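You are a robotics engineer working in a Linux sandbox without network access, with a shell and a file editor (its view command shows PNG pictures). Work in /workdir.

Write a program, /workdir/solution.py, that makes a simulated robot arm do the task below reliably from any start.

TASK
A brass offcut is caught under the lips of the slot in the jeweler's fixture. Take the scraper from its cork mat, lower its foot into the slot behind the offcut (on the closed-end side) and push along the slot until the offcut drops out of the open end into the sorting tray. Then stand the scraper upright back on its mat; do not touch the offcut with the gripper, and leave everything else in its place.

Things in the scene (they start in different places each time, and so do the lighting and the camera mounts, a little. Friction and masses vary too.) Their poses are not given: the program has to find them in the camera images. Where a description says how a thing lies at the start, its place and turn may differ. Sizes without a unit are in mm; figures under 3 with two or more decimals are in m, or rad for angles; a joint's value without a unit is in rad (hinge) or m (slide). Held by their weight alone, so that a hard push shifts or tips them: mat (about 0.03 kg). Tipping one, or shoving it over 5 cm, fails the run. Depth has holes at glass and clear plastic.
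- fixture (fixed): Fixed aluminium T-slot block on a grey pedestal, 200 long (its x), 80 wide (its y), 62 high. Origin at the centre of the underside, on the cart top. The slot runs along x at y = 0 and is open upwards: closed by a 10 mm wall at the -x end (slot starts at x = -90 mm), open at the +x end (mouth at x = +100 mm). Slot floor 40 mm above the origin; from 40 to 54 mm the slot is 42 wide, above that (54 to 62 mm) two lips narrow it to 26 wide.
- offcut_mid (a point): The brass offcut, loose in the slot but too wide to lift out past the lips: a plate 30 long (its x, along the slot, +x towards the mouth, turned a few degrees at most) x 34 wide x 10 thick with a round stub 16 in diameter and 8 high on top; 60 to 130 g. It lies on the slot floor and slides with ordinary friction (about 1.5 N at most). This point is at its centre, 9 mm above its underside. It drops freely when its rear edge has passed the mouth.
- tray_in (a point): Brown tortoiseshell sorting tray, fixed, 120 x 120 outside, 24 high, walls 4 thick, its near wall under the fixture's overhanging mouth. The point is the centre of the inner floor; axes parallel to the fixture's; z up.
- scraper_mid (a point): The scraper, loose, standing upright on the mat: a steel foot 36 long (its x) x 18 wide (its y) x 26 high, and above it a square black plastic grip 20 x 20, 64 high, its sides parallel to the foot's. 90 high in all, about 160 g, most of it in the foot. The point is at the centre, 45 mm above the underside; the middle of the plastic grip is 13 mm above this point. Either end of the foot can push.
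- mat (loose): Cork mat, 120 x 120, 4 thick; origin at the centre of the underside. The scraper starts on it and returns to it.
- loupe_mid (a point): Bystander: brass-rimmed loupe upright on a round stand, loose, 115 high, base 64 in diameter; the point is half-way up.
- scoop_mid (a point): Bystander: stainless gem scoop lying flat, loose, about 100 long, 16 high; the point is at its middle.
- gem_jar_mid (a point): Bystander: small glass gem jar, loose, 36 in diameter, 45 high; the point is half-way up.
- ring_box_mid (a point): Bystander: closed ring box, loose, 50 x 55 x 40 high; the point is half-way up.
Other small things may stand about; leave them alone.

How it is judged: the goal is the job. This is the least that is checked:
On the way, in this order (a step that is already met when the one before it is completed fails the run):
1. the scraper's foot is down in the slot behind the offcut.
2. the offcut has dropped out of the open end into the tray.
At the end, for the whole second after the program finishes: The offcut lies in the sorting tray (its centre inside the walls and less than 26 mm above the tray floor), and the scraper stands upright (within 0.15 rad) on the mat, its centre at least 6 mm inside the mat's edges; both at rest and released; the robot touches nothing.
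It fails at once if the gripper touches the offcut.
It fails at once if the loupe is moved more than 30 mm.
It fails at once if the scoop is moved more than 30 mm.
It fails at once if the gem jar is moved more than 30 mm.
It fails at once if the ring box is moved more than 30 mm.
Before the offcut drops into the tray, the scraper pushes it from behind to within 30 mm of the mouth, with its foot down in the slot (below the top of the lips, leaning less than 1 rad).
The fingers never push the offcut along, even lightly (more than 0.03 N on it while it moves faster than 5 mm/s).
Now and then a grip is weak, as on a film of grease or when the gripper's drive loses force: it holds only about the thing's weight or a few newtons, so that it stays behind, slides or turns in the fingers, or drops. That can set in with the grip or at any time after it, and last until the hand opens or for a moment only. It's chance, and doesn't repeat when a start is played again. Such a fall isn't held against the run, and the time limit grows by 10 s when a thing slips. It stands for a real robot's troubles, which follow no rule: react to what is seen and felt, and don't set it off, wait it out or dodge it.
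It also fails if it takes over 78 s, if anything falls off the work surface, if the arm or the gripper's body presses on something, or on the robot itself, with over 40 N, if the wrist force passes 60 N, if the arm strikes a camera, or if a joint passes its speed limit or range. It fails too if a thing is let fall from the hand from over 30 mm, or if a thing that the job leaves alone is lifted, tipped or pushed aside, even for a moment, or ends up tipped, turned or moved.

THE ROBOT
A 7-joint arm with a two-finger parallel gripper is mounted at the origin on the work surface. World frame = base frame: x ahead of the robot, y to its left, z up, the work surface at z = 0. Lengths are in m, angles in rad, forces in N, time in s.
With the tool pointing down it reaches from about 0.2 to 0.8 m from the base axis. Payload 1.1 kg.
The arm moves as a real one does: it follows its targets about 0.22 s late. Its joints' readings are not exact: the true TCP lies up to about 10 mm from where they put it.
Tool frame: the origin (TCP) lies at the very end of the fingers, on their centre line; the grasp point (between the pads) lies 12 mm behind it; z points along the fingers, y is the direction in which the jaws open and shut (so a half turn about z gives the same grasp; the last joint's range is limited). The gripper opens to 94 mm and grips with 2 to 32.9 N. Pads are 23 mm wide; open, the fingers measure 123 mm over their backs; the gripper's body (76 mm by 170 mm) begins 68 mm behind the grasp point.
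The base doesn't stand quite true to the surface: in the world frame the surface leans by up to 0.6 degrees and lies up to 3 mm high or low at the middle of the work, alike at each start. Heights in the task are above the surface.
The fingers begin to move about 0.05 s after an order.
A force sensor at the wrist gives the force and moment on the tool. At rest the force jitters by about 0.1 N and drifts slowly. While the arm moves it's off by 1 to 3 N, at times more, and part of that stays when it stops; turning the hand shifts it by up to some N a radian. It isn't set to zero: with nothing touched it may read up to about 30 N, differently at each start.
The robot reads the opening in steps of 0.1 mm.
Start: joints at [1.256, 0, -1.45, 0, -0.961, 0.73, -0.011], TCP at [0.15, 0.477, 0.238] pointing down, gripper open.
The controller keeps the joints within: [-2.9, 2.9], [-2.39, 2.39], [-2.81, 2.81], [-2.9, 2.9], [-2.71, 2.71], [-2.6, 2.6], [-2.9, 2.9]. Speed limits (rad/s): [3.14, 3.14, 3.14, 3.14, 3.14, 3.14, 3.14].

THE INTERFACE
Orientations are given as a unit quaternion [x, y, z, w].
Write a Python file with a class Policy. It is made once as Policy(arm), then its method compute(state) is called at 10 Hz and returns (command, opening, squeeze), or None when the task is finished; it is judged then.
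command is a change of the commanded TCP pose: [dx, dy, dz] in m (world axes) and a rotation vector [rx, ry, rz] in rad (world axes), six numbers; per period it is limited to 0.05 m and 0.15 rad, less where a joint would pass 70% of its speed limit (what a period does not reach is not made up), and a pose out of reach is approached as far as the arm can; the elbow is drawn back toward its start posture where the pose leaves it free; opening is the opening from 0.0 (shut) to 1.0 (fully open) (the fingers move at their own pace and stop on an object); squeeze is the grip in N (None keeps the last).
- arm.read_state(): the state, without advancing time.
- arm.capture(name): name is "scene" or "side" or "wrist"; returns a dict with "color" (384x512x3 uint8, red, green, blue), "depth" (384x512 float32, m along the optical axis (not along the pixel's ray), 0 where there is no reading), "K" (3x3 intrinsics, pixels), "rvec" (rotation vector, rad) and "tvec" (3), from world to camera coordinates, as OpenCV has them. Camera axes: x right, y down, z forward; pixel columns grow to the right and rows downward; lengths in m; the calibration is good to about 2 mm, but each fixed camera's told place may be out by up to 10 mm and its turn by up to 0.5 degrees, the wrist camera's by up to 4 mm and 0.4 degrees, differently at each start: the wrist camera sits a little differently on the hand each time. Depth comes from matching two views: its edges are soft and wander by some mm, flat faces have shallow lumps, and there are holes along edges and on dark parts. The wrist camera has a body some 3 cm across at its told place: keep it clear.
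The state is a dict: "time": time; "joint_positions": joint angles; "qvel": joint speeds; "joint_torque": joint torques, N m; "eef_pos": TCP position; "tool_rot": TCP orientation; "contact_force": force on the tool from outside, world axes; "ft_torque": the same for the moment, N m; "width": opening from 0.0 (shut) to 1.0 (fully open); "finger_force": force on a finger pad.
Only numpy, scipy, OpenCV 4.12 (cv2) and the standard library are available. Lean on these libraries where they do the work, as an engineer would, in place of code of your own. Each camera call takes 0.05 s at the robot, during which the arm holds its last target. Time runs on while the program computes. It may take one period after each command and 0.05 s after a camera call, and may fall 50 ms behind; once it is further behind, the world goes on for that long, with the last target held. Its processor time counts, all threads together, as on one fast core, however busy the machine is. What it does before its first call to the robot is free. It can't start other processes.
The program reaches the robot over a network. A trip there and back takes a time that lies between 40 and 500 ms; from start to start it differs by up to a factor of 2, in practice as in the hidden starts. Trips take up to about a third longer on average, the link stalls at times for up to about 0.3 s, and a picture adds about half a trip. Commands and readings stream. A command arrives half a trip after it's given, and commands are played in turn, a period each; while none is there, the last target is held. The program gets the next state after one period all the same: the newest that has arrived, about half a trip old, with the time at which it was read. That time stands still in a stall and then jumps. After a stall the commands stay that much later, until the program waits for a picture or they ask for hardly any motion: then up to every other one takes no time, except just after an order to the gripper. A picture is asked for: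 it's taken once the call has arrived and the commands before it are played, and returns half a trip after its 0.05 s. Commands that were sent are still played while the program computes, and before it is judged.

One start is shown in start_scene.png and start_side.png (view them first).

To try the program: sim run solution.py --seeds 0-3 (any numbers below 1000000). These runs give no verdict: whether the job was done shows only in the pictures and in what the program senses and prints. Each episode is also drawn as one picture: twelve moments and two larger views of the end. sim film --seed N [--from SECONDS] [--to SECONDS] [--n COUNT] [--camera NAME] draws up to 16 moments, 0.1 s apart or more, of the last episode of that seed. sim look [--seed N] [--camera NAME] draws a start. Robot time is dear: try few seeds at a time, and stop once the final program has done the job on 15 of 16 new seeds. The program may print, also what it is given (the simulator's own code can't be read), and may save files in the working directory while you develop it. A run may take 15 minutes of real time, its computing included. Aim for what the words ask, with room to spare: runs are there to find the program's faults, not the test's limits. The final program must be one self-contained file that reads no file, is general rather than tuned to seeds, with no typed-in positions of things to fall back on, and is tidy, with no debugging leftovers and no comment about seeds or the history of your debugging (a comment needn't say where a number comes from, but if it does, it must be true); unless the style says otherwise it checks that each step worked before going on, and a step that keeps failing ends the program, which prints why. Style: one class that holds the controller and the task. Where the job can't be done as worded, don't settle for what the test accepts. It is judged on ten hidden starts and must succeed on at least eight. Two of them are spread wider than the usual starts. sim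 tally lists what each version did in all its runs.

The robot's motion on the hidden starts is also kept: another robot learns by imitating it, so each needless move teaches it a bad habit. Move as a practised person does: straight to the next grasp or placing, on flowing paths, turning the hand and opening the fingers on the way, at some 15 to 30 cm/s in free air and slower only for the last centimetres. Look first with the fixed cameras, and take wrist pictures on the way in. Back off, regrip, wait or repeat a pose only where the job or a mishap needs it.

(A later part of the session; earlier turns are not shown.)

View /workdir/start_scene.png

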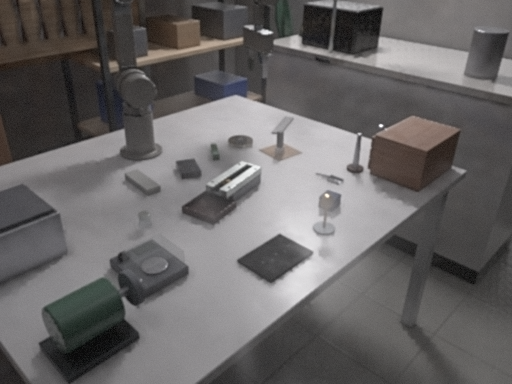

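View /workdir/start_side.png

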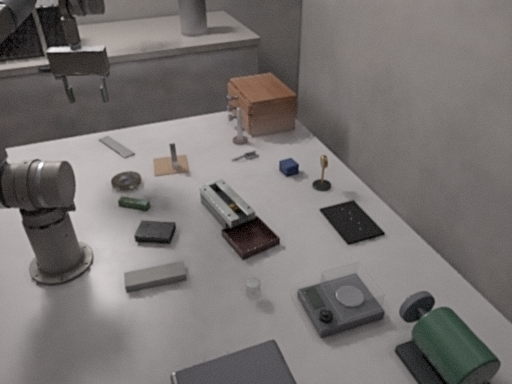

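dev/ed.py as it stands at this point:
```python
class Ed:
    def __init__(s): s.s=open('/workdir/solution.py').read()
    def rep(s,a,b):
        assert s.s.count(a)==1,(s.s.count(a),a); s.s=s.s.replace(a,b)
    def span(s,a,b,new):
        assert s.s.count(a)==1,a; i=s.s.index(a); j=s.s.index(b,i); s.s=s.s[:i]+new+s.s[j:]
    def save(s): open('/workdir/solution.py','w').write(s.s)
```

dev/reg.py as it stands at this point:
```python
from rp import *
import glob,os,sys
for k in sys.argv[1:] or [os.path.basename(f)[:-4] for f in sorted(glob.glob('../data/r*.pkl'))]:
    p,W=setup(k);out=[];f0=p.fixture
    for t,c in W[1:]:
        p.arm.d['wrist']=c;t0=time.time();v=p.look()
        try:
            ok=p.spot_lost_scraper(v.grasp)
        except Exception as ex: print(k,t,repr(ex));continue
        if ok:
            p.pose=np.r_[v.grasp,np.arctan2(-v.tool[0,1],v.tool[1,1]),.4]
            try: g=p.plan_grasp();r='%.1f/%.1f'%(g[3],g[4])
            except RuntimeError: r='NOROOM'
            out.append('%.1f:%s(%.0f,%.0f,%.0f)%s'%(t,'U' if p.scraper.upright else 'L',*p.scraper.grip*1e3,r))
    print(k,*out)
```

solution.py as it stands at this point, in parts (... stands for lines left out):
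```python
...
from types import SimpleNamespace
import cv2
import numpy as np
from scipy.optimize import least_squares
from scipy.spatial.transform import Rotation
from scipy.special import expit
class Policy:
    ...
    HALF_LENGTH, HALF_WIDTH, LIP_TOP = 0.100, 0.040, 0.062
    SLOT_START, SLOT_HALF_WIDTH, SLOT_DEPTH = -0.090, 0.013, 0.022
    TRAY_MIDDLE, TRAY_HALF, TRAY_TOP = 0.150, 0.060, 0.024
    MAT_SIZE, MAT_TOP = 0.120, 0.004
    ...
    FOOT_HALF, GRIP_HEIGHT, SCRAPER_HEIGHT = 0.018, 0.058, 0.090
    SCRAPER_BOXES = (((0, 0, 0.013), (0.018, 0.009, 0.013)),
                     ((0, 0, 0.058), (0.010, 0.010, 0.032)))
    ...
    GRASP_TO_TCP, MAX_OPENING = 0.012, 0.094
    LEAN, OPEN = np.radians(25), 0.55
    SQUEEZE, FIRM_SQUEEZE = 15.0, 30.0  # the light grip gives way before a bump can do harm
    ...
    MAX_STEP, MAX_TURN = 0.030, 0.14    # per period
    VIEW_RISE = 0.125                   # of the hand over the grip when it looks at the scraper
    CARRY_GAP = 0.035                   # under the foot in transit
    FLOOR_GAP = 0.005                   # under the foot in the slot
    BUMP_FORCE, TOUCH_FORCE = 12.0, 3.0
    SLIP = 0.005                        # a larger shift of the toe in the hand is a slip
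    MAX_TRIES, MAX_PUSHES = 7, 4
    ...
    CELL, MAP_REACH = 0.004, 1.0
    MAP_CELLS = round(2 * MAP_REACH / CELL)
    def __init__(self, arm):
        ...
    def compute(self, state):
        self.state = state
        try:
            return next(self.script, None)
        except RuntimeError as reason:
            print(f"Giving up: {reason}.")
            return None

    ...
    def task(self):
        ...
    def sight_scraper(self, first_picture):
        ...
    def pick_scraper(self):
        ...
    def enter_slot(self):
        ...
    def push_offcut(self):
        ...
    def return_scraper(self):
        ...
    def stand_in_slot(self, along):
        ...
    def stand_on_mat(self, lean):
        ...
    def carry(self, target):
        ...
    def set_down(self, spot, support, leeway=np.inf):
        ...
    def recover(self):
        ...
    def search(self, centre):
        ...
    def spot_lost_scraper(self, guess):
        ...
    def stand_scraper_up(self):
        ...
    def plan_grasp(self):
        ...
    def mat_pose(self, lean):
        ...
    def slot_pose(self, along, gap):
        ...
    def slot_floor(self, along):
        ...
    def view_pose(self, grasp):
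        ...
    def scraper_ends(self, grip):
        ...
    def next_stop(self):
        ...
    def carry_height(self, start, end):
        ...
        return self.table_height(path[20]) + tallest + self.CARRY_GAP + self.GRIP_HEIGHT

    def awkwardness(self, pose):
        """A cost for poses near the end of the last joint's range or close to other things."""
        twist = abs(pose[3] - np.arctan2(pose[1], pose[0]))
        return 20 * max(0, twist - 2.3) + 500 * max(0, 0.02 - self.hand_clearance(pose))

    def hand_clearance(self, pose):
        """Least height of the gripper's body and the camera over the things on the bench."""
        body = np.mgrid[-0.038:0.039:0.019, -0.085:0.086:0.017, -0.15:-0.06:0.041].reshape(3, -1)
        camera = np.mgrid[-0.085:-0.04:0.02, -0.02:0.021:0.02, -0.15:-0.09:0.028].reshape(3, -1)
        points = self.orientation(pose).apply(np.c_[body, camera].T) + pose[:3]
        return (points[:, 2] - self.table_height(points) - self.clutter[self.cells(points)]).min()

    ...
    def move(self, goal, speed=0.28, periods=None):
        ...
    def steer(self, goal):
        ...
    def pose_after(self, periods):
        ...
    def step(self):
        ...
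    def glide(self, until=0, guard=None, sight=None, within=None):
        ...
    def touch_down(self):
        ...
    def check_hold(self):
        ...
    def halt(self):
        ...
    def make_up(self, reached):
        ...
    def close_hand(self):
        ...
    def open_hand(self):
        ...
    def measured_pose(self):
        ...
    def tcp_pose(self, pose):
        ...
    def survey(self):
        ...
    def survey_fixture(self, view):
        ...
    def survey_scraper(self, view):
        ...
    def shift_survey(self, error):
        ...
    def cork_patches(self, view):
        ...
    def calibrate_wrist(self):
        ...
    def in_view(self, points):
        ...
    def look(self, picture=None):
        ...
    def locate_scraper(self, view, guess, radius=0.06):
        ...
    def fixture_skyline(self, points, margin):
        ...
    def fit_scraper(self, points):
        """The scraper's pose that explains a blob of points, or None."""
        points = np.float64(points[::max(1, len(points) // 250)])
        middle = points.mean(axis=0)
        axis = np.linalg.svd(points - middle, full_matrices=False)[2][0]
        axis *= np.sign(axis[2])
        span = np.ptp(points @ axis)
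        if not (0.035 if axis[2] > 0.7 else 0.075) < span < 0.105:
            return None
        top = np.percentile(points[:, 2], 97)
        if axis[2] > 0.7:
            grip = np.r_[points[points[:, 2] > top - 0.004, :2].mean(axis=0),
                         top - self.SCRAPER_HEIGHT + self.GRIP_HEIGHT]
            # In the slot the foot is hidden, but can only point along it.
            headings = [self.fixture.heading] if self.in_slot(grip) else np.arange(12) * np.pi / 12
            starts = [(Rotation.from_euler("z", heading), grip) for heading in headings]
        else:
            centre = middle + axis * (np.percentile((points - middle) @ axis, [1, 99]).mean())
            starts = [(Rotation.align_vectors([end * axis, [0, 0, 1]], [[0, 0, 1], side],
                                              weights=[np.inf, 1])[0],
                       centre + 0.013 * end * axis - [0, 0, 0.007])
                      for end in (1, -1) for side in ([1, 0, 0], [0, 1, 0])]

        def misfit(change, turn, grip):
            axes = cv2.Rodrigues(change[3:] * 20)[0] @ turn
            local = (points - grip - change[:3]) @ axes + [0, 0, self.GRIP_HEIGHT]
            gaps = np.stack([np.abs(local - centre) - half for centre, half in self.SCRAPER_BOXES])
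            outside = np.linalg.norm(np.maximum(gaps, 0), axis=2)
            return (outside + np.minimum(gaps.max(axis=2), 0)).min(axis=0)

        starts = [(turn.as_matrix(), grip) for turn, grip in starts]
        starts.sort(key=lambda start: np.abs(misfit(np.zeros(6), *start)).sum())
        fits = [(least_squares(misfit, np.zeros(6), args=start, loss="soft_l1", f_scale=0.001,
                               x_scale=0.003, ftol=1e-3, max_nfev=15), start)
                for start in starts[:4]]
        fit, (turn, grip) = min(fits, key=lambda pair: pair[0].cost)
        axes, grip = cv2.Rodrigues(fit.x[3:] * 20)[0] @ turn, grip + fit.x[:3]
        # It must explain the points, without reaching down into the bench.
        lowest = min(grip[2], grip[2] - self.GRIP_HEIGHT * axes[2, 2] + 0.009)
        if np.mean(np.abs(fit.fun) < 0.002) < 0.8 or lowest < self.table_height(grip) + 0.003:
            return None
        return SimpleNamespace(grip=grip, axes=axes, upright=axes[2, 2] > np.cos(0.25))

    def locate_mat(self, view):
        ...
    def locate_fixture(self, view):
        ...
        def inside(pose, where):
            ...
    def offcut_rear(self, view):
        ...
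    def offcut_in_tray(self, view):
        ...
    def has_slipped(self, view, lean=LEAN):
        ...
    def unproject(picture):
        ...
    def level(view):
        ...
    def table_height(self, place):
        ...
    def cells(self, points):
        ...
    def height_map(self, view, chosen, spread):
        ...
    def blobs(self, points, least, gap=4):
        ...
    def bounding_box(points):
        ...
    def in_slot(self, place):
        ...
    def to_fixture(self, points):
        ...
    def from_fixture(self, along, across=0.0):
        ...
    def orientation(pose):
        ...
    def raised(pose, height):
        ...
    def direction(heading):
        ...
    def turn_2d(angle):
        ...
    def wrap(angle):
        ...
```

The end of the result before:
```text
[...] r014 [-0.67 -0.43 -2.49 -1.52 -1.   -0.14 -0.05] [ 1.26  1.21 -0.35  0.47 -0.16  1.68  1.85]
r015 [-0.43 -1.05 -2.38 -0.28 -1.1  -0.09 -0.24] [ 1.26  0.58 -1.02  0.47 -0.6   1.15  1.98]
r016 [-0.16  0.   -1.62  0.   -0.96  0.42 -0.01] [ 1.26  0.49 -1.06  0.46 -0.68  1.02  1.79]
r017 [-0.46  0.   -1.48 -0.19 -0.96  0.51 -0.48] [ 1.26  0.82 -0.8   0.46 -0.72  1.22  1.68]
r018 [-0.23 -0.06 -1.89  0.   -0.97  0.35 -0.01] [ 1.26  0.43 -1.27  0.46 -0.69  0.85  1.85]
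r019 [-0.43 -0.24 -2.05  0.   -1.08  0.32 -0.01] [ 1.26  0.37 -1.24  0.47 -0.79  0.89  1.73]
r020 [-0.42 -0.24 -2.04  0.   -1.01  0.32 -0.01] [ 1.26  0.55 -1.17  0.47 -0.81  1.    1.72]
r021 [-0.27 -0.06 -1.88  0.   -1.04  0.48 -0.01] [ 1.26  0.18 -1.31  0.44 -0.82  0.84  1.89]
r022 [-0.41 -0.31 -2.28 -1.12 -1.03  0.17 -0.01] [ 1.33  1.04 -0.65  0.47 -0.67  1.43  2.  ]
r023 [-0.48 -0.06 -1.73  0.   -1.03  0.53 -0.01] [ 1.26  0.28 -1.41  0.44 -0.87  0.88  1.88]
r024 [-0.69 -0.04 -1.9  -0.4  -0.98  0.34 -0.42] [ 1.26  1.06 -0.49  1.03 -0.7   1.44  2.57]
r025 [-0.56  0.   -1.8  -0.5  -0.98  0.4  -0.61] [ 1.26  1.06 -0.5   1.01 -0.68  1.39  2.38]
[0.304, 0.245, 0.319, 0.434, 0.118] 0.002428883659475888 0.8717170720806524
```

```bash
cd /workdir/dev; python3 - <<'E'
from ed import Ed
e=Ed()
e.span('''        lowest = min(grip[2]''','''            return None
        return SimpleNamespace(grip=grip, axes''','''        rise = grip[2] - self.table_height(grip)
        sunken = rise < max(0.008, self.GRIP_HEIGHT * axes[2, 2] - 0.006)
        if sunken or np.mean(np.abs(fit.fun) < 0.002) < 0.8:
''')
e.span('''        """A cost for poses near''','''    def hand_clearance''','''        """A cost for poses near the limits of the last joint or of reach, or close to things."""
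        twist = abs(pose[3] - np.arctan2(pose[1], pose[0]))
        wrist = pose[:2] + 0.3 * np.sin(pose[4]) * self.direction(pose[3])
        excess = [twist - 2.3, np.linalg.norm(wrist) - 0.79, 0.02 - self.hand_clearance(pose)]
        return np.maximum(excess, 0) @ [20, 200, 500]

''')
e.save()
E
OMP_NUM_THREADS=1 python3 reg.py r014 r016 r021 r023 r024; cd ..; awk 'length>100{print FILENAME": "FNR}' solution.py; cat solution.py
```

```text
r014 1.7:U(488,308,59)0.1/0.4 2.2:U(489,309,59)0.1/0.4 9.3:L(572,263,13)0.5/0.5 10.4:L(572,261,14)0.5/0.5 19.2:U(466,325,59)0.5/0.4 19.2:U(468,323,59)0.5/0.4 33.1:U(468,321,59)-1.6/0.4
r016 1.6:U(516,342,61)-1.6/0.4 3.4:U(513,345,60)-1.5/0.4 12.2:U(637,66,94)-1.7/0.4 12.7:U(637,66,94)-1.7/0.4 19.4:U(489,347,61)-1.5/0.4
r021 1.6:U(401,195,63)-1.2/0.4 3.0:U(402,200,63)-1.2/0.4 7.8:L(562,142,9)-0.2/0.5 8.7:L(561,142,9)-0.2/0.5 11.8:L(561,143,10)-0.2/0.5
r023 1.6:U(432,214,59)-0.7/0.4 2.7:U(430,217,59)-0.8/0.4 12.3:U(483,-56,94)-1.5/0.4 12.3:U(483,-56,94)-1.5/0.4 16.4:L(457,179,15)-1.4/-0.7 17.7:L(457,179,14)-1.4/-0.7 18.5:L(453,178,14)-1.3/-0.7 21.6:L(453,179,15)-1.3/-0.7
r024 2.1:U(589,215,58)0.8/0.4 2.9:U(589,215,58)0.8/0.4 14.7:L(560,89,15)-2.2/-0.7 15.8:L(559,90,14)-2.2/-0.7 23.7:U(570,214,59)-1.9/0.4 23.7:U(569,214,59)-1.9/0.4 28.9:U(567,216,59)-2.0/0.4
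solution.py: 343
solution.py: 537
solution.py: 631
"""Push the brass offcut out of the fixture's slot with the scraper, then put the scraper back.

The fixed cameras give a rough map of the bench; wrist pictures taken on the way in give the
exact poses. The hand leans forward over the scraper, so that the wrist camera sees past its own
bracket to the front lower edge of the foot (the "toe"), the slot and the tray. The toe is
measured in the same pictures as the slot, which cancels calibration errors and shows any slip.

A hand pose is [x, y, z, heading, lean] of the grasp point: the heading points to the camera's
side of the hand, and the lean tips the wrist that way. Lengths are in m, durations in periods.
"""
from types import SimpleNamespace

import cv2
import numpy as np
from scipy.optimize import least_squares
from scipy.spatial.transform import Rotation
from scipy.special import expit


class Policy:
    # Fixture, tray and mat; places along the slot are counted from the fixture's middle.
    HALF_LENGTH, HALF_WIDTH, LIP_TOP = 0.100, 0.040, 0.062
    SLOT_START, SLOT_HALF_WIDTH, SLOT_DEPTH = -0.090, 0.013, 0.022
    TRAY_MIDDLE, TRAY_HALF, TRAY_TOP = 0.150, 0.060, 0.024
    MAT_SIZE, MAT_TOP = 0.120, 0.004
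    # Scraper, as two boxes (centre, half sizes) about the middle of its underside.
    FOOT_HALF, GRIP_HEIGHT, SCRAPER_HEIGHT = 0.018, 0.058, 0.090
    SCRAPER_BOXES = (((0, 0, 0.013), (0.018, 0.009, 0.013)),
                     ((0, 0, 0.058), (0.010, 0.010, 0.032)))
    # Hand.
    GRASP_TO_TCP, MAX_OPENING = 0.012, 0.094
    LEAN, OPEN = np.radians(25), 0.55
    SQUEEZE, FIRM_SQUEEZE = 15.0, 30.0  # the light grip gives way before a bump can do harm
    # Motion.
    MAX_STEP, MAX_TURN = 0.030, 0.14    # per period
    VIEW_RISE = 0.125                   # of the hand over the grip when it looks at the scraper
    CARRY_GAP = 0.035                   # under the foot in transit
    FLOOR_GAP = 0.005                   # under the foot in the slot
    BUMP_FORCE, TOUCH_FORCE = 12.0, 3.0
    SLIP = 0.005                        # a larger shift of the toe in the hand is a slip
    MAX_TRIES, MAX_PUSHES = 7, 4
    # Height map of the bench.
    CELL, MAP_REACH = 0.004, 1.0
    MAP_CELLS = round(2 * MAP_REACH / CELL)

    def __init__(self, arm):
        self.arm = arm
        self.state = None
        self.script = self.task()
        self.pose = self.goal = self.sent = None
        self.velocity = np.zeros(5)
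        self.strokes = []
        self.opening, self.squeeze = 1.0, self.SQUEEZE
        self.holding = False
        self.delivered = False
        self.pushes = 0

    def compute(self, state):
        self.state = state
        try:
            return next(self.script, None)
        except RuntimeError as reason:
            print(f"Giving up: {reason}.")
            return None

    # ------------------------------------------------------------------ task

    def task(self):
        """RuntimeError ends the program; InterruptedError is a mishap that a new grip cures."""
        self.pose = self.measured_pose()
        self.goal, self.sent = self.pose.copy(), self.tcp_pose(self.pose)
        self.survey()
        rough = self.scraper.grip[:2]
        yield from self.sight_scraper(self.calibrate_wrist())
        self.shift_survey(self.scraper.grip[:2] - rough)
        for _ in range(self.MAX_TRIES):
            try:
                if not self.holding:
                    yield from self.pick_scraper()
                while not self.delivered:
                    yield from self.enter_slot()
                    yield from self.push_offcut()
                yield from self.return_scraper()
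                print("Done: the offcut is in the tray and the scraper stands on its mat.")
                return
            except InterruptedError as mishap:
                print(f"{self.state['time']:.1f} s: {mishap}.")
            yield from self.recover()
        raise RuntimeError(f"the job is not done after {self.MAX_TRIES} mishaps")

    def sight_scraper(self, first_picture):
        """Find which way the foot points, setting off for the scraper if it is not yet in view."""
        guess = self.scraper.grip + [0, 0, self.table_height(self.scraper.grip)]
        self.opening = self.OPEN
        if self.in_view(self.scraper_ends(guess)):
            if self.locate_scraper(self.look(first_picture), guess):
                return
        heading = self.pose[3] + np.clip(self.fixture.heading - self.pose[3], -1.2, 1.2)
        self.move(self.view_pose(np.r_[guess, heading, self.LEAN]))
        for _ in range(3):
            for _ in range(4):
                yield self.step()
            yield from self.glide(sight=self.scraper_ends(guess))
            if self.locate_scraper(self.look(), guess):
                return
        yield from self.search(guess)

    def pick_scraper(self):
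        """Grip the scraper, lift it and check that it came along."""
        grasp = self.plan_grasp()
        for _ in range(3):
            self.steer(self.view_pose(grasp))
            yield from self.glide(until=5)
            yield from self.glide(sight=self.scraper_ends(self.scraper.grip))
            view = self.look()
            if not self.locate_scraper(view, self.scraper.grip):
                raise InterruptedError("the scraper is not where it was")
            self.locate_mat(view)
            planned, grasp = grasp, self.plan_grasp()
            if np.abs(grasp - planned)[3:].max() < 0.3:
                break
        self.move(self.view_pose(grasp), periods=5)
        self.move(grasp, speed=0.22)
        yield from self.glide(until=3)
        yield from self.glide(guard=self.BUMP_FORCE, within=0.006)
        yield from self.close_hand()
        self.toe = np.array([self.FOOT_HALF, 0.0, -self.GRIP_HEIGHT])
        if not self.scraper.upright:
            yield from self.stand_scraper_up()
            raise InterruptedError("the scraper was lying down and now stands on its mat")
        in_slot = self.in_slot(grasp)
        self.move(self.raised(grasp, self.carry_height(grasp, self.next_stop())))
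        yield from self.glide(until=0 if in_slot else 2)
        if self.has_slipped(self.look()):
            if in_slot:
                yield from self.stand_in_slot(self.to_fixture(grasp)[0])
            else:
                yield from self.set_down(grasp, self.scraper.grip[2] - self.GRIP_HEIGHT)
            raise InterruptedError("the scraper slipped as it was lifted")

    def enter_slot(self):
        """Carry the scraper to the closed end and lower its foot behind the offcut."""
        for along in (-0.098, -0.098, -0.130, -0.075):
            yield from self.carry(self.slot_pose(along, self.SLOT_DEPTH + self.CARRY_GAP))
            # Coming from behind, the picture is due as soon as it takes in enough of the slot.
            ahead = self.from_fixture(-0.005)
            ahead = np.r_[ahead, self.table_height(ahead) + self.LIP_TOP]
            behind = self.to_fixture(self.pose)[0] < along
            yield from self.glide(sight=ahead[None] if behind else None)
            view = self.look()
            if self.locate_fixture(view):
                break
        else:
            raise RuntimeError("the wrist camera cannot find the closed end of the slot")
        gap_end = min(self.offcut_rear(view), self.SLOT_START + 0.075)
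        if gap_end - self.SLOT_START < 2 * self.FOOT_HALF + 0.002:
            raise RuntimeError("there is no room for the foot behind the offcut")
        along = (self.SLOT_START + gap_end) / 2
        # A short slide down the fingers is allowed for; a turn or a long slide needs a new grip.
        if self.has_slipped(view):
            turn, slide = self.toe[0] - self.FOOT_HALF, -self.toe[2] - self.GRIP_HEIGHT
            if abs(turn) > self.SLIP or not 0 < slide < 0.015:
                yield from self.stand_in_slot(along)
                raise InterruptedError("the scraper slipped on the way to the slot")
        down = self.slot_pose(along, self.FLOOR_GAP)
        self.move(self.raised(down, self.goal[2]), periods=6)
        yield from self.glide(until=3)
        self.move(down, periods=9)
        yield from self.glide(until=2, guard=self.BUMP_FORCE)

    def push_offcut(self):
        """Push until the toe is just past the mouth, lift out and look into the tray."""
        self.pushes += 1
        along = self.HALF_LENGTH - self.FOOT_HALF + 0.004
        self.move(self.slot_pose(along, self.FLOOR_GAP), speed=0.12)
        yield from self.glide(until=1, guard=self.BUMP_FORCE)
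        self.move(self.slot_pose(along, self.SLOT_DEPTH + self.CARRY_GAP), periods=7)
        yield from self.glide(until=1)
        view = self.look()
        self.delivered = self.offcut_in_tray(view)
        if self.has_slipped(view):
            yield from self.stand_in_slot(along - 0.005)
            raise InterruptedError("the scraper slipped in the slot")
        if not self.delivered:
            # The far end of the tray is only in view from further on.
            self.move(self.slot_pose(along + 0.05, self.SLOT_DEPTH + self.CARRY_GAP))
            yield from self.glide()
            self.delivered = self.offcut_in_tray(self.look())
        if not self.delivered and self.pushes >= self.MAX_PUSHES:
            raise RuntimeError(f"the offcut is not in the tray after {self.pushes} pushes")

    def return_scraper(self):
        """Stand the scraper in the middle of its mat, let go and check that it stands."""
        yield from self.stand_on_mat(self.LEAN)
        self.move(self.view_pose(self.goal))
        yield from self.glide(until=1)
        if not (self.locate_scraper(self.look(), self.scraper.grip) and self.scraper.upright
                and np.linalg.norm(self.scraper.grip[:2] - self.mat) < 0.04):
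            raise InterruptedError("the scraper is not standing on its mat")
        yield from self.glide()

    def stand_in_slot(self, along):
        spot = self.slot_pose(along, 0)
        self.move(self.raised(spot, self.goal[2]), periods=5)
        yield from self.glide(until=2)
        yield from self.set_down(spot, self.slot_floor(along), leeway=0.008)

    def stand_on_mat(self, lean):
        over = self.mat_pose(lean)
        yield from self.carry(over)
        self.has_slipped(self.look(), lean)
        yield from self.set_down(over, self.table_height(self.mat) + self.MAT_TOP)

    def carry(self, target):
        """Take the scraper to just short of a pose, clear of whatever stands on the way."""
        height = self.carry_height(self.goal, target)
        if height > self.goal[2] + 0.01:
            self.move(self.raised(self.goal, height))
            yield from self.glide(until=3)
        if height > target[2] + 0.02:
            self.move(self.raised(target, height))
            yield from self.glide(until=4)
        self.move(target)
        yield from self.glide(until=3)

    def set_down(self, spot, support, leeway=np.inf):
        """Lower the scraper onto a support and let go, unless it lands too high for the leeway."""
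        contact = self.raised(spot, support - self.toe[2])
        self.move(self.raised(contact, min(contact[2] + 0.006, self.goal[2])), speed=0.22)
        yield from self.glide(until=2, guard=self.BUMP_FORCE)
        self.move(self.raised(contact, contact[2] - 0.0025), periods=5)
        yield from self.glide(until=1, guard=self.BUMP_FORCE)
        yield from self.touch_down()
        if self.goal[2] > contact[2] + leeway:
            raise InterruptedError("the foot landed on something else")
        self.scraper.grip = np.r_[spot[:2], support + self.GRIP_HEIGHT]
        self.opening, self.holding = self.OPEN, False
        yield self.step()

    # -------------------------------------------------------------- recovery

    def recover(self):
        """After a mishap: get clear, with the scraper either well held or let go and found."""
        try:
            if self.holding:
                self.move(self.raised(self.goal, self.carry_height(self.goal, self.goal)))
                yield from self.glide()
                if not self.has_slipped(self.look()):
                    return
                yield from self.stand_on_mat(self.LEAN)
        except InterruptedError as mishap:
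            if self.holding:
                raise RuntimeError(f"the scraper cannot be set down: {mishap}") from None
        yield from self.open_hand()
        guess = self.scraper.grip.copy()
        above = self.view_pose(np.r_[guess, self.goal[3], self.LEAN])
        if self.goal[2] < above[2] - 0.02:
            self.move(self.raised(self.goal, above[2]))
            yield from self.glide(until=3)
        self.move(above)
        yield from self.glide(within=0.01)
        if not self.spot_lost_scraper(guess):
            yield from self.search(guess)

    def search(self, centre):
        """Look for the scraper from higher up, beyond and behind a place."""
        ahead = self.direction(self.goal[3])
        for offset in (0.10, -0.06, -0.20):
            spot = centre[:2] + offset * ahead
            self.move(np.r_[spot, self.table_height(spot) + 0.27, self.goal[3], self.LEAN])
            yield from self.glide()
            if self.spot_lost_scraper(centre):
                return
        raise RuntimeError("the scraper cannot be found")

    def spot_lost_scraper(self, guess):
        """It may lie against the fixture, so place that exactly before telling them apart."""
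        view = self.look()
        self.locate_fixture(view)
        return self.locate_scraper(view, guess, radius=0.35)

    def stand_scraper_up(self):
        """Lift a scraper that was gripped lying down, turn it upright and set it on its mat."""
        lean = self.goal[4] - self.scraper.lean
        self.move(self.raised(self.goal, self.carry_height(self.goal, self.mat) + 0.02))
        yield from self.glide(until=4)
        self.move(np.r_[self.goal[:4], lean])
        yield from self.glide(until=6)
        yield from self.stand_on_mat(lean)

    # -------------------------------------------------------------- planning

    def plan_grasp(self):
< truncated lines 302-613 >
...  self.table = self.level(view)
        return picture

    def in_view(self, points):
        """Whether a wrist picture taken now, with the arm's lag, would show these points."""
        pose = self.pose - 1.5 * self.velocity
        local = self.orientation(pose).inv().apply(points - pose[:3]) - self.camera_place
        pixels = local @ self.camera_axes @ self.intrinsics.T
        return all(0 < w and 40 < u / w < len(self.sill) - 40
                   and 15 < v / w < self.sill[int(u / w)] - 20 for u, v, w in pixels)

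    def look(self, picture=None):
        """A wrist picture as points, with the hand's pose at that moment; updates the table."""
        view = self.unproject(picture or self.arm.capture("wrist"))
        view.tool = view.axes @ self.camera_axes.T
        shift = np.float32(view.tool @ self.camera_error)
        view.points -= shift
        view.origin = view.origin - shift
        view.grasp = view.origin - view.tool @ self.camera_place
        self.table = self.level(view)
        return view

    def locate_scraper(self, view, guess, radius=0.06):
        """Fit the scraper's shape to the things near a guessed place that are not on the map."""
        keep = view.valid & view.smooth & (view.height > 0.008) & (view.height < 0.16)
        bench = np.median(view.colour[::4, ::4][np.abs(view.height[::4, ::4]) < 0.002])
        samples = np.c_[view.points[keep], view.height[keep], view.colour[keep].mean(axis=1) / bench]
        samples = samples[(np.linalg.norm(samples[:, :2] - guess[:2], axis=1) < radius + 0.06)
                          & ((samples[:, :3] - view.grasp) @ view.tool[:, 2] > 0.03)]
        blobs = self.blobs(samples[samples[:, 3] > self.fixture_skyline(samples, 0.007)], 120)
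        distances = [np.linalg.norm(blob[:, :2].mean(axis=0) - guess[:2]) for blob in blobs]
        for index in np.argsort(distances):
            points, (height, shade) = blobs[index][:, :3], blobs[index][:, 3:].T
            new = np.mean(height > self.clutter[self.cells(points)] + 0.005) > 0.25
            # Lying down, only its black grip tells it from other small, long things.
            likely = height.max() > 0.06 or np.percentile(shade, 30) < 0.6
            scraper = distances[index] < radius and new and likely and self.fit_scraper(points)
            if scraper:
                off_axis = np.abs((samples[:, :3] - scraper.grip) @ scraper.axes[:, :2]).max(axis=1)
                scraper.neighbours = samples[off_axis > 0.022, :3]
                self.scraper = scraper
                return True
        return False

    def fixture_skyline(self, points, margin):
        """The height to which the fixture and its tray reach at these points, with a margin."""
        local = self.to_fixture(points)
        block = (np.abs(local) < np.add([self.HALF_LENGTH, self.HALF_WIDTH], margin)).all(axis=-1)
        tray = (np.abs(local - [self.TRAY_MIDDLE, 0]) < self.TRAY_HALF + margin).all(axis=-1)
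        return np.select([block, tray], [self.LIP_TOP + 0.005, self.TRAY_TOP + 0.005], 0)

    def fit_scraper(self, points):
        """The scraper's pose that explains a blob of points, or None."""
        points = np.float64(points[::max(1, len(points) // 250)])
        middle = points.mean(axis=0)
        axis = np.linalg.svd(points - middle, full_matrices=False)[2][0]
        axis *= np.sign(axis[2])
        span = np.ptp(points @ axis)
        if not (0.035 if axis[2] > 0.7 else 0.075) < span < 0.105:
            return None
        top = np.percentile(points[:, 2], 97)
        if axis[2] > 0.7:
            grip = np.r_[points[points[:, 2] > top - 0.004, :2].mean(axis=0),
                         top - self.SCRAPER_HEIGHT + self.GRIP_HEIGHT]
            # In the slot the foot is hidden, but can only point along it.
            headings = [self.fixture.heading] if self.in_slot(grip) else np.arange(12) * np.pi / 12
            starts = [(Rotation.from_euler("z", heading), grip) for heading in headings]
        else:
            centre = middle + axis * (np.percentile((points - middle) @ axis, [1, 99]).mean())
            starts = [(Rotation.align_vectors([end * axis, [0, 0, 1]], [[0, 0, 1], side],
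                                              weights=[np.inf, 1])[0],
                       centre + 0.013 * end * axis - [0, 0, 0.007])
                      for end in (1, -1) for side in ([1, 0, 0], [0, 1, 0])]

        def misfit(change, turn, grip):
            axes = cv2.Rodrigues(change[3:] * 20)[0] @ turn
            local = (points - grip - change[:3]) @ axes + [0, 0, self.GRIP_HEIGHT]
            gaps = np.stack([np.abs(local - centre) - half for centre, half in self.SCRAPER_BOXES])
            outside = np.linalg.norm(np.maximum(gaps, 0), axis=2)
            return (outside + np.minimum(gaps.max(axis=2), 0)).min(axis=0)

        starts = [(turn.as_matrix(), grip) for turn, grip in starts]
        starts.sort(key=lambda start: np.abs(misfit(np.zeros(6), *start)).sum())
        fits = [(least_squares(misfit, np.zeros(6), args=start, loss="soft_l1", f_scale=0.001,
                               x_scale=0.003, ftol=1e-3, max_nfev=15), start)
                for start in starts[:4]]
        fit, (turn, grip) = min(fits, key=lambda pair: pair[0].cost)
        axes, grip = cv2.Rodrigues(fit.x[3:] * 20)[0] @ turn, grip + fit.x[:3]
        # It must explain the points, without reaching down into the bench.
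        rise = grip[2] - self.table_height(grip)
        sunken = rise < max(0.008, self.GRIP_HEIGHT * axes[2, 2] - 0.006)
        if sunken or np.mean(np.abs(fit.fun) < 0.002) < 0.8:
            return None
        return SimpleNamespace(grip=grip, axes=axes, upright=axes[2, 2] > np.cos(0.25))

    def locate_mat(self, view):
        """Improve the mat's place, if the picture shows all of it."""
        for patch in self.cork_patches(view):
            if (np.abs(patch.size - self.MAT_SIZE).max() < 0.015
                    and np.linalg.norm(patch.centre - self.mat) < 0.05):
                self.mat = patch.centre

    def locate_fixture(self, view):
        """Fit the outline of the lips and the closed end to the fixture's top face.

        Returns whether it fits and the picture shows all of the place where the foot goes down.
        """
        near = view.valid & (np.abs(self.to_fixture(view.points)) < [0.17, 0.10]).all(axis=-1)
        points, height = view.points[near], view.height[near]
        level = np.abs(height - self.LIP_TOP) < 0.005
        blobs = self.blobs(points[level], 1500, gap=9)
        if not blobs:
            return False
        top = np.median(height[level])
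        face = self.to_fixture(max(blobs, key=len))
        start = [np.percentile(face[:, 0], 0.5) + self.HALF_LENGTH,
                 np.percentile(face[:, 1], [1, 99]).mean(), 0.0]
        # Each ray is followed to the plane of the top face: it either ends there or goes on.
        points, height = points[height < top + 0.005], height[height < top + 0.005]
        eye = view.origin[2] - self.table_height(view.origin)
        reach = ((eye - top) / (eye - height))[:, None]
        crossing = self.to_fixture(view.origin + (points - view.origin) * reach)
        solid = height > top - 0.006

        def inside(pose, where):
            local = (where - pose[:2]) @ self.turn_2d(pose[2])
            along, across = local[:, 0], np.abs(local[:, 1])
            block = np.minimum(self.HALF_LENGTH - np.abs(along), self.HALF_WIDTH - across)
            return np.minimum(block, np.maximum(across - self.SLOT_HALF_WIDTH,
                                                self.SLOT_START - along))

        pose = np.array(start)
        for blur, stride in ((0.003, 8), (0.001, 1)):
            edge = np.flatnonzero(np.abs(inside(pose, crossing)) < 4 * blur)[::stride]
            if len(edge) < 50:
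                return False
            fit = least_squares(lambda p: expit(inside(p, crossing[edge]) / blur) - solid[edge],
                                pose, x_scale=[0.001, 0.001, 0.01], ftol=1e-4, max_nfev=15)
            pose = fit.x
        along, across = ((crossing - pose[:2]) @ self.turn_2d(pose[2])).T
        past_end = (along < -self.HALF_LENGTH) & (np.abs(across) < self.HALF_WIDTH) & ~solid
        seen_to = along[np.abs(across) < self.SLOT_HALF_WIDTH].max(initial=-1)
        wrong = np.mean(np.abs(fit.fun) > 0.5)
        if past_end.sum() < 100 or wrong > 0.2 or np.abs(pose[:2]).max() > 0.04:
            return False
        self.fixture = SimpleNamespace(centre=self.from_fixture(*pose[:2]),
                                       heading=self.fixture.heading + pose[2], top=top)
        return seen_to > -0.022

    def offcut_rear(self, view):
        """How far along the slot its floor is free, as far as the picture shows."""
        keep = view.valid & view.smooth
        along, across = self.to_fixture(view.points[keep]).T
        rise = view.height[keep] - self.fixture.top + self.SLOT_DEPTH
        brass = ((np.abs(across) < 0.008) & (along > self.SLOT_START + 0.01)
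                 & (rise > 0.006) & (rise < 0.021))
        return np.percentile(along[brass], 3) if brass.sum() > 40 else self.HALF_LENGTH

    def offcut_in_tray(self, view):
        keep = view.valid & view.smooth & (view.height > 0.009) & (view.height < 0.036)
        local = self.to_fixture(view.points[keep])
        return (np.abs(local - [self.TRAY_MIDDLE, 0]) < [0.044, 0.046]).all(axis=1).sum() > 120

    def has_slipped(self, view, lean=LEAN):
        """Measure the toe (ahead, left and up from the grasp point); has it left its place?"""
        upright = view.tool @ Rotation.from_euler("y", np.pi + lean).as_matrix().T
        keep = view.valid & view.smooth & (view.height > 0.009)
        points, height = view.points[keep], view.height[keep]
        local = (points - view.grasp) @ upright
        near = (np.abs(local - [0.02, 0, -0.07]) < [0.03, 0.016, 0.05]).all(axis=1)
        clear = height[near] - self.fixture_skyline(points[near], 0.02)
        foot, clear = local[near][clear > 0], clear[clear > 0]
        if len(foot) < 20:
            return True
        bottom = np.percentile(foot[:, 2], 3)
        low = foot[foot[:, 2] < bottom + 0.012]
        # The depth's smeared edge hides the last few mm, and the lips may hide a foot in the slot.
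        hidden = 0.004 if np.percentile(clear, 3) > 0.004 else self.SLOT_DEPTH + 0.006
        toe = np.array([np.median(low[:, 0]), np.percentile(low[:, 1], [3, 97]).mean(),
                        bottom - hidden])
        slipped = np.abs(toe - self.toe).max() > self.SLIP
        self.toe = toe if slipped else (toe + self.toe) / 2
        if slipped:
            self.squeeze = self.FIRM_SQUEEZE
        return slipped

    # -------------------------------------------------------------- geometry

    @staticmethod
    def unproject(picture):
        """World points of a picture; `smooth` leaves out the smeared edges of its depth."""
        depth = picture["depth"]
        axes = cv2.Rodrigues(np.asarray(picture["rvec"], float))[0].T
        origin = -axes @ np.ravel(picture["tvec"])
        rays = np.float32(axes @ np.linalg.inv(picture["K"]))
        rows, columns = np.indices(depth.shape, np.float32)
        points = cv2.transform(cv2.merge([columns * depth, rows * depth, depth]),
                               np.c_[rays, origin])
        valid, window = depth > 0, np.ones((3, 3))
        spread = cv2.dilate(depth, window) - cv2.erode(np.where(valid, depth, 9), window)
        return SimpleNamespace(points=points, valid=valid, smooth=spread < 0.035 * depth,
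                               colour=np.float32(picture["color"]), axes=axes, origin=origin)

    @staticmethod
    def level(view):
        """Fit the bench's plane z = a x + b y + c and give each point its height above it."""
        points = np.float64(view.points[::4, ::4][view.valid[::4, ::4]])
        points = points[np.abs(points[:, 2]) < 0.04]
        if len(points) < 200:
            raise RuntimeError("the camera does not see the bench")
        terms = np.c_[points[:, :2], np.ones(len(points))]
        plane = np.array([0, 0, np.median(points[:, 2])])
        for band in (0.015, 0.008, 0.004, 0.0025, 0.002):
            on_plane = np.abs(points[:, 2] - terms @ plane) < band
            plane = np.linalg.lstsq(terms[on_plane], points[on_plane, 2], rcond=None)[0]
        view.height = view.points @ np.float32([-plane[0], -plane[1], 1]) - np.float32(plane[2])
        return plane

    def table_height(self, place):
        return place[..., :2] @ self.table[:2] + self.table[2]

    def cells(self, points):
        index = np.clip(points[..., :2] + self.MAP_REACH, 0, 2 * self.MAP_REACH - self.CELL)
        index = (index / self.CELL).astype(int)
        return index[..., 0], index[..., 1]

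    def height_map(self, view, chosen, spread):
        """The greatest height of the chosen points round each cell, over `spread` cells."""
        grid = np.zeros((self.MAP_CELLS, self.MAP_CELLS), np.float32)
        np.maximum.at(grid, self.cells(view.points[chosen]), view.height[chosen])
        return cv2.dilate(grid, cv2.getStructuringElement(cv2.MORPH_ELLIPSE, (spread, spread)))

    def blobs(self, points, least, gap=4):
        """Groups of at least so many points that lie within `gap` cells, seen from above."""
        grid = np.zeros((self.MAP_CELLS, self.MAP_CELLS), np.uint8)
        cells = self.cells(points)
        grid[cells] = 1
        labels = cv2.connectedComponents(cv2.dilate(grid, np.ones((gap, gap))))[1][cells]
        return [points[labels == label] for label in np.flatnonzero(np.bincount(labels) >= least)]

    @staticmethod
    def bounding_box(points):
        """The least rectangle round points seen from above; its angle is the long side's."""
        centre, size, angle = cv2.minAreaRect(np.ascontiguousarray(points[:, :2], np.float32))
        return SimpleNamespace(centre=np.array(centre), size=np.sort(size)[::-1],
                               angle=np.radians(angle + (90 if size[0] < size[1] else 0)))

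    def in_slot(self, place):
        return (np.abs(self.to_fixture(place)) < [self.HALF_LENGTH, self.SLOT_HALF_WIDTH]).all()

    def to_fixture(self, points):
        return (points[..., :2] - self.fixture.centre) @ self.turn_2d(self.fixture.heading)

    def from_fixture(self, along, across=0.0):
        return self.fixture.centre + self.turn_2d(self.fixture.heading) @ [along, across]

    @staticmethod
    def orientation(pose):
        return Rotation.from_euler("ZY", [pose[3], np.pi + pose[4]])

    @staticmethod
    def raised(pose, height):
        return np.r_[pose[:2], height, pose[3:]]

    @staticmethod
    def direction(heading):
        return np.array([np.cos(heading), np.sin(heading)])

    @staticmethod
    def turn_2d(angle):
        return np.array([[np.cos(angle), -np.sin(angle)], [np.sin(angle), np.cos(angle)]])

    @staticmethod
    def wrap(angle):
        return (angle + np.pi) % (2 * np.pi) - np.pi
```

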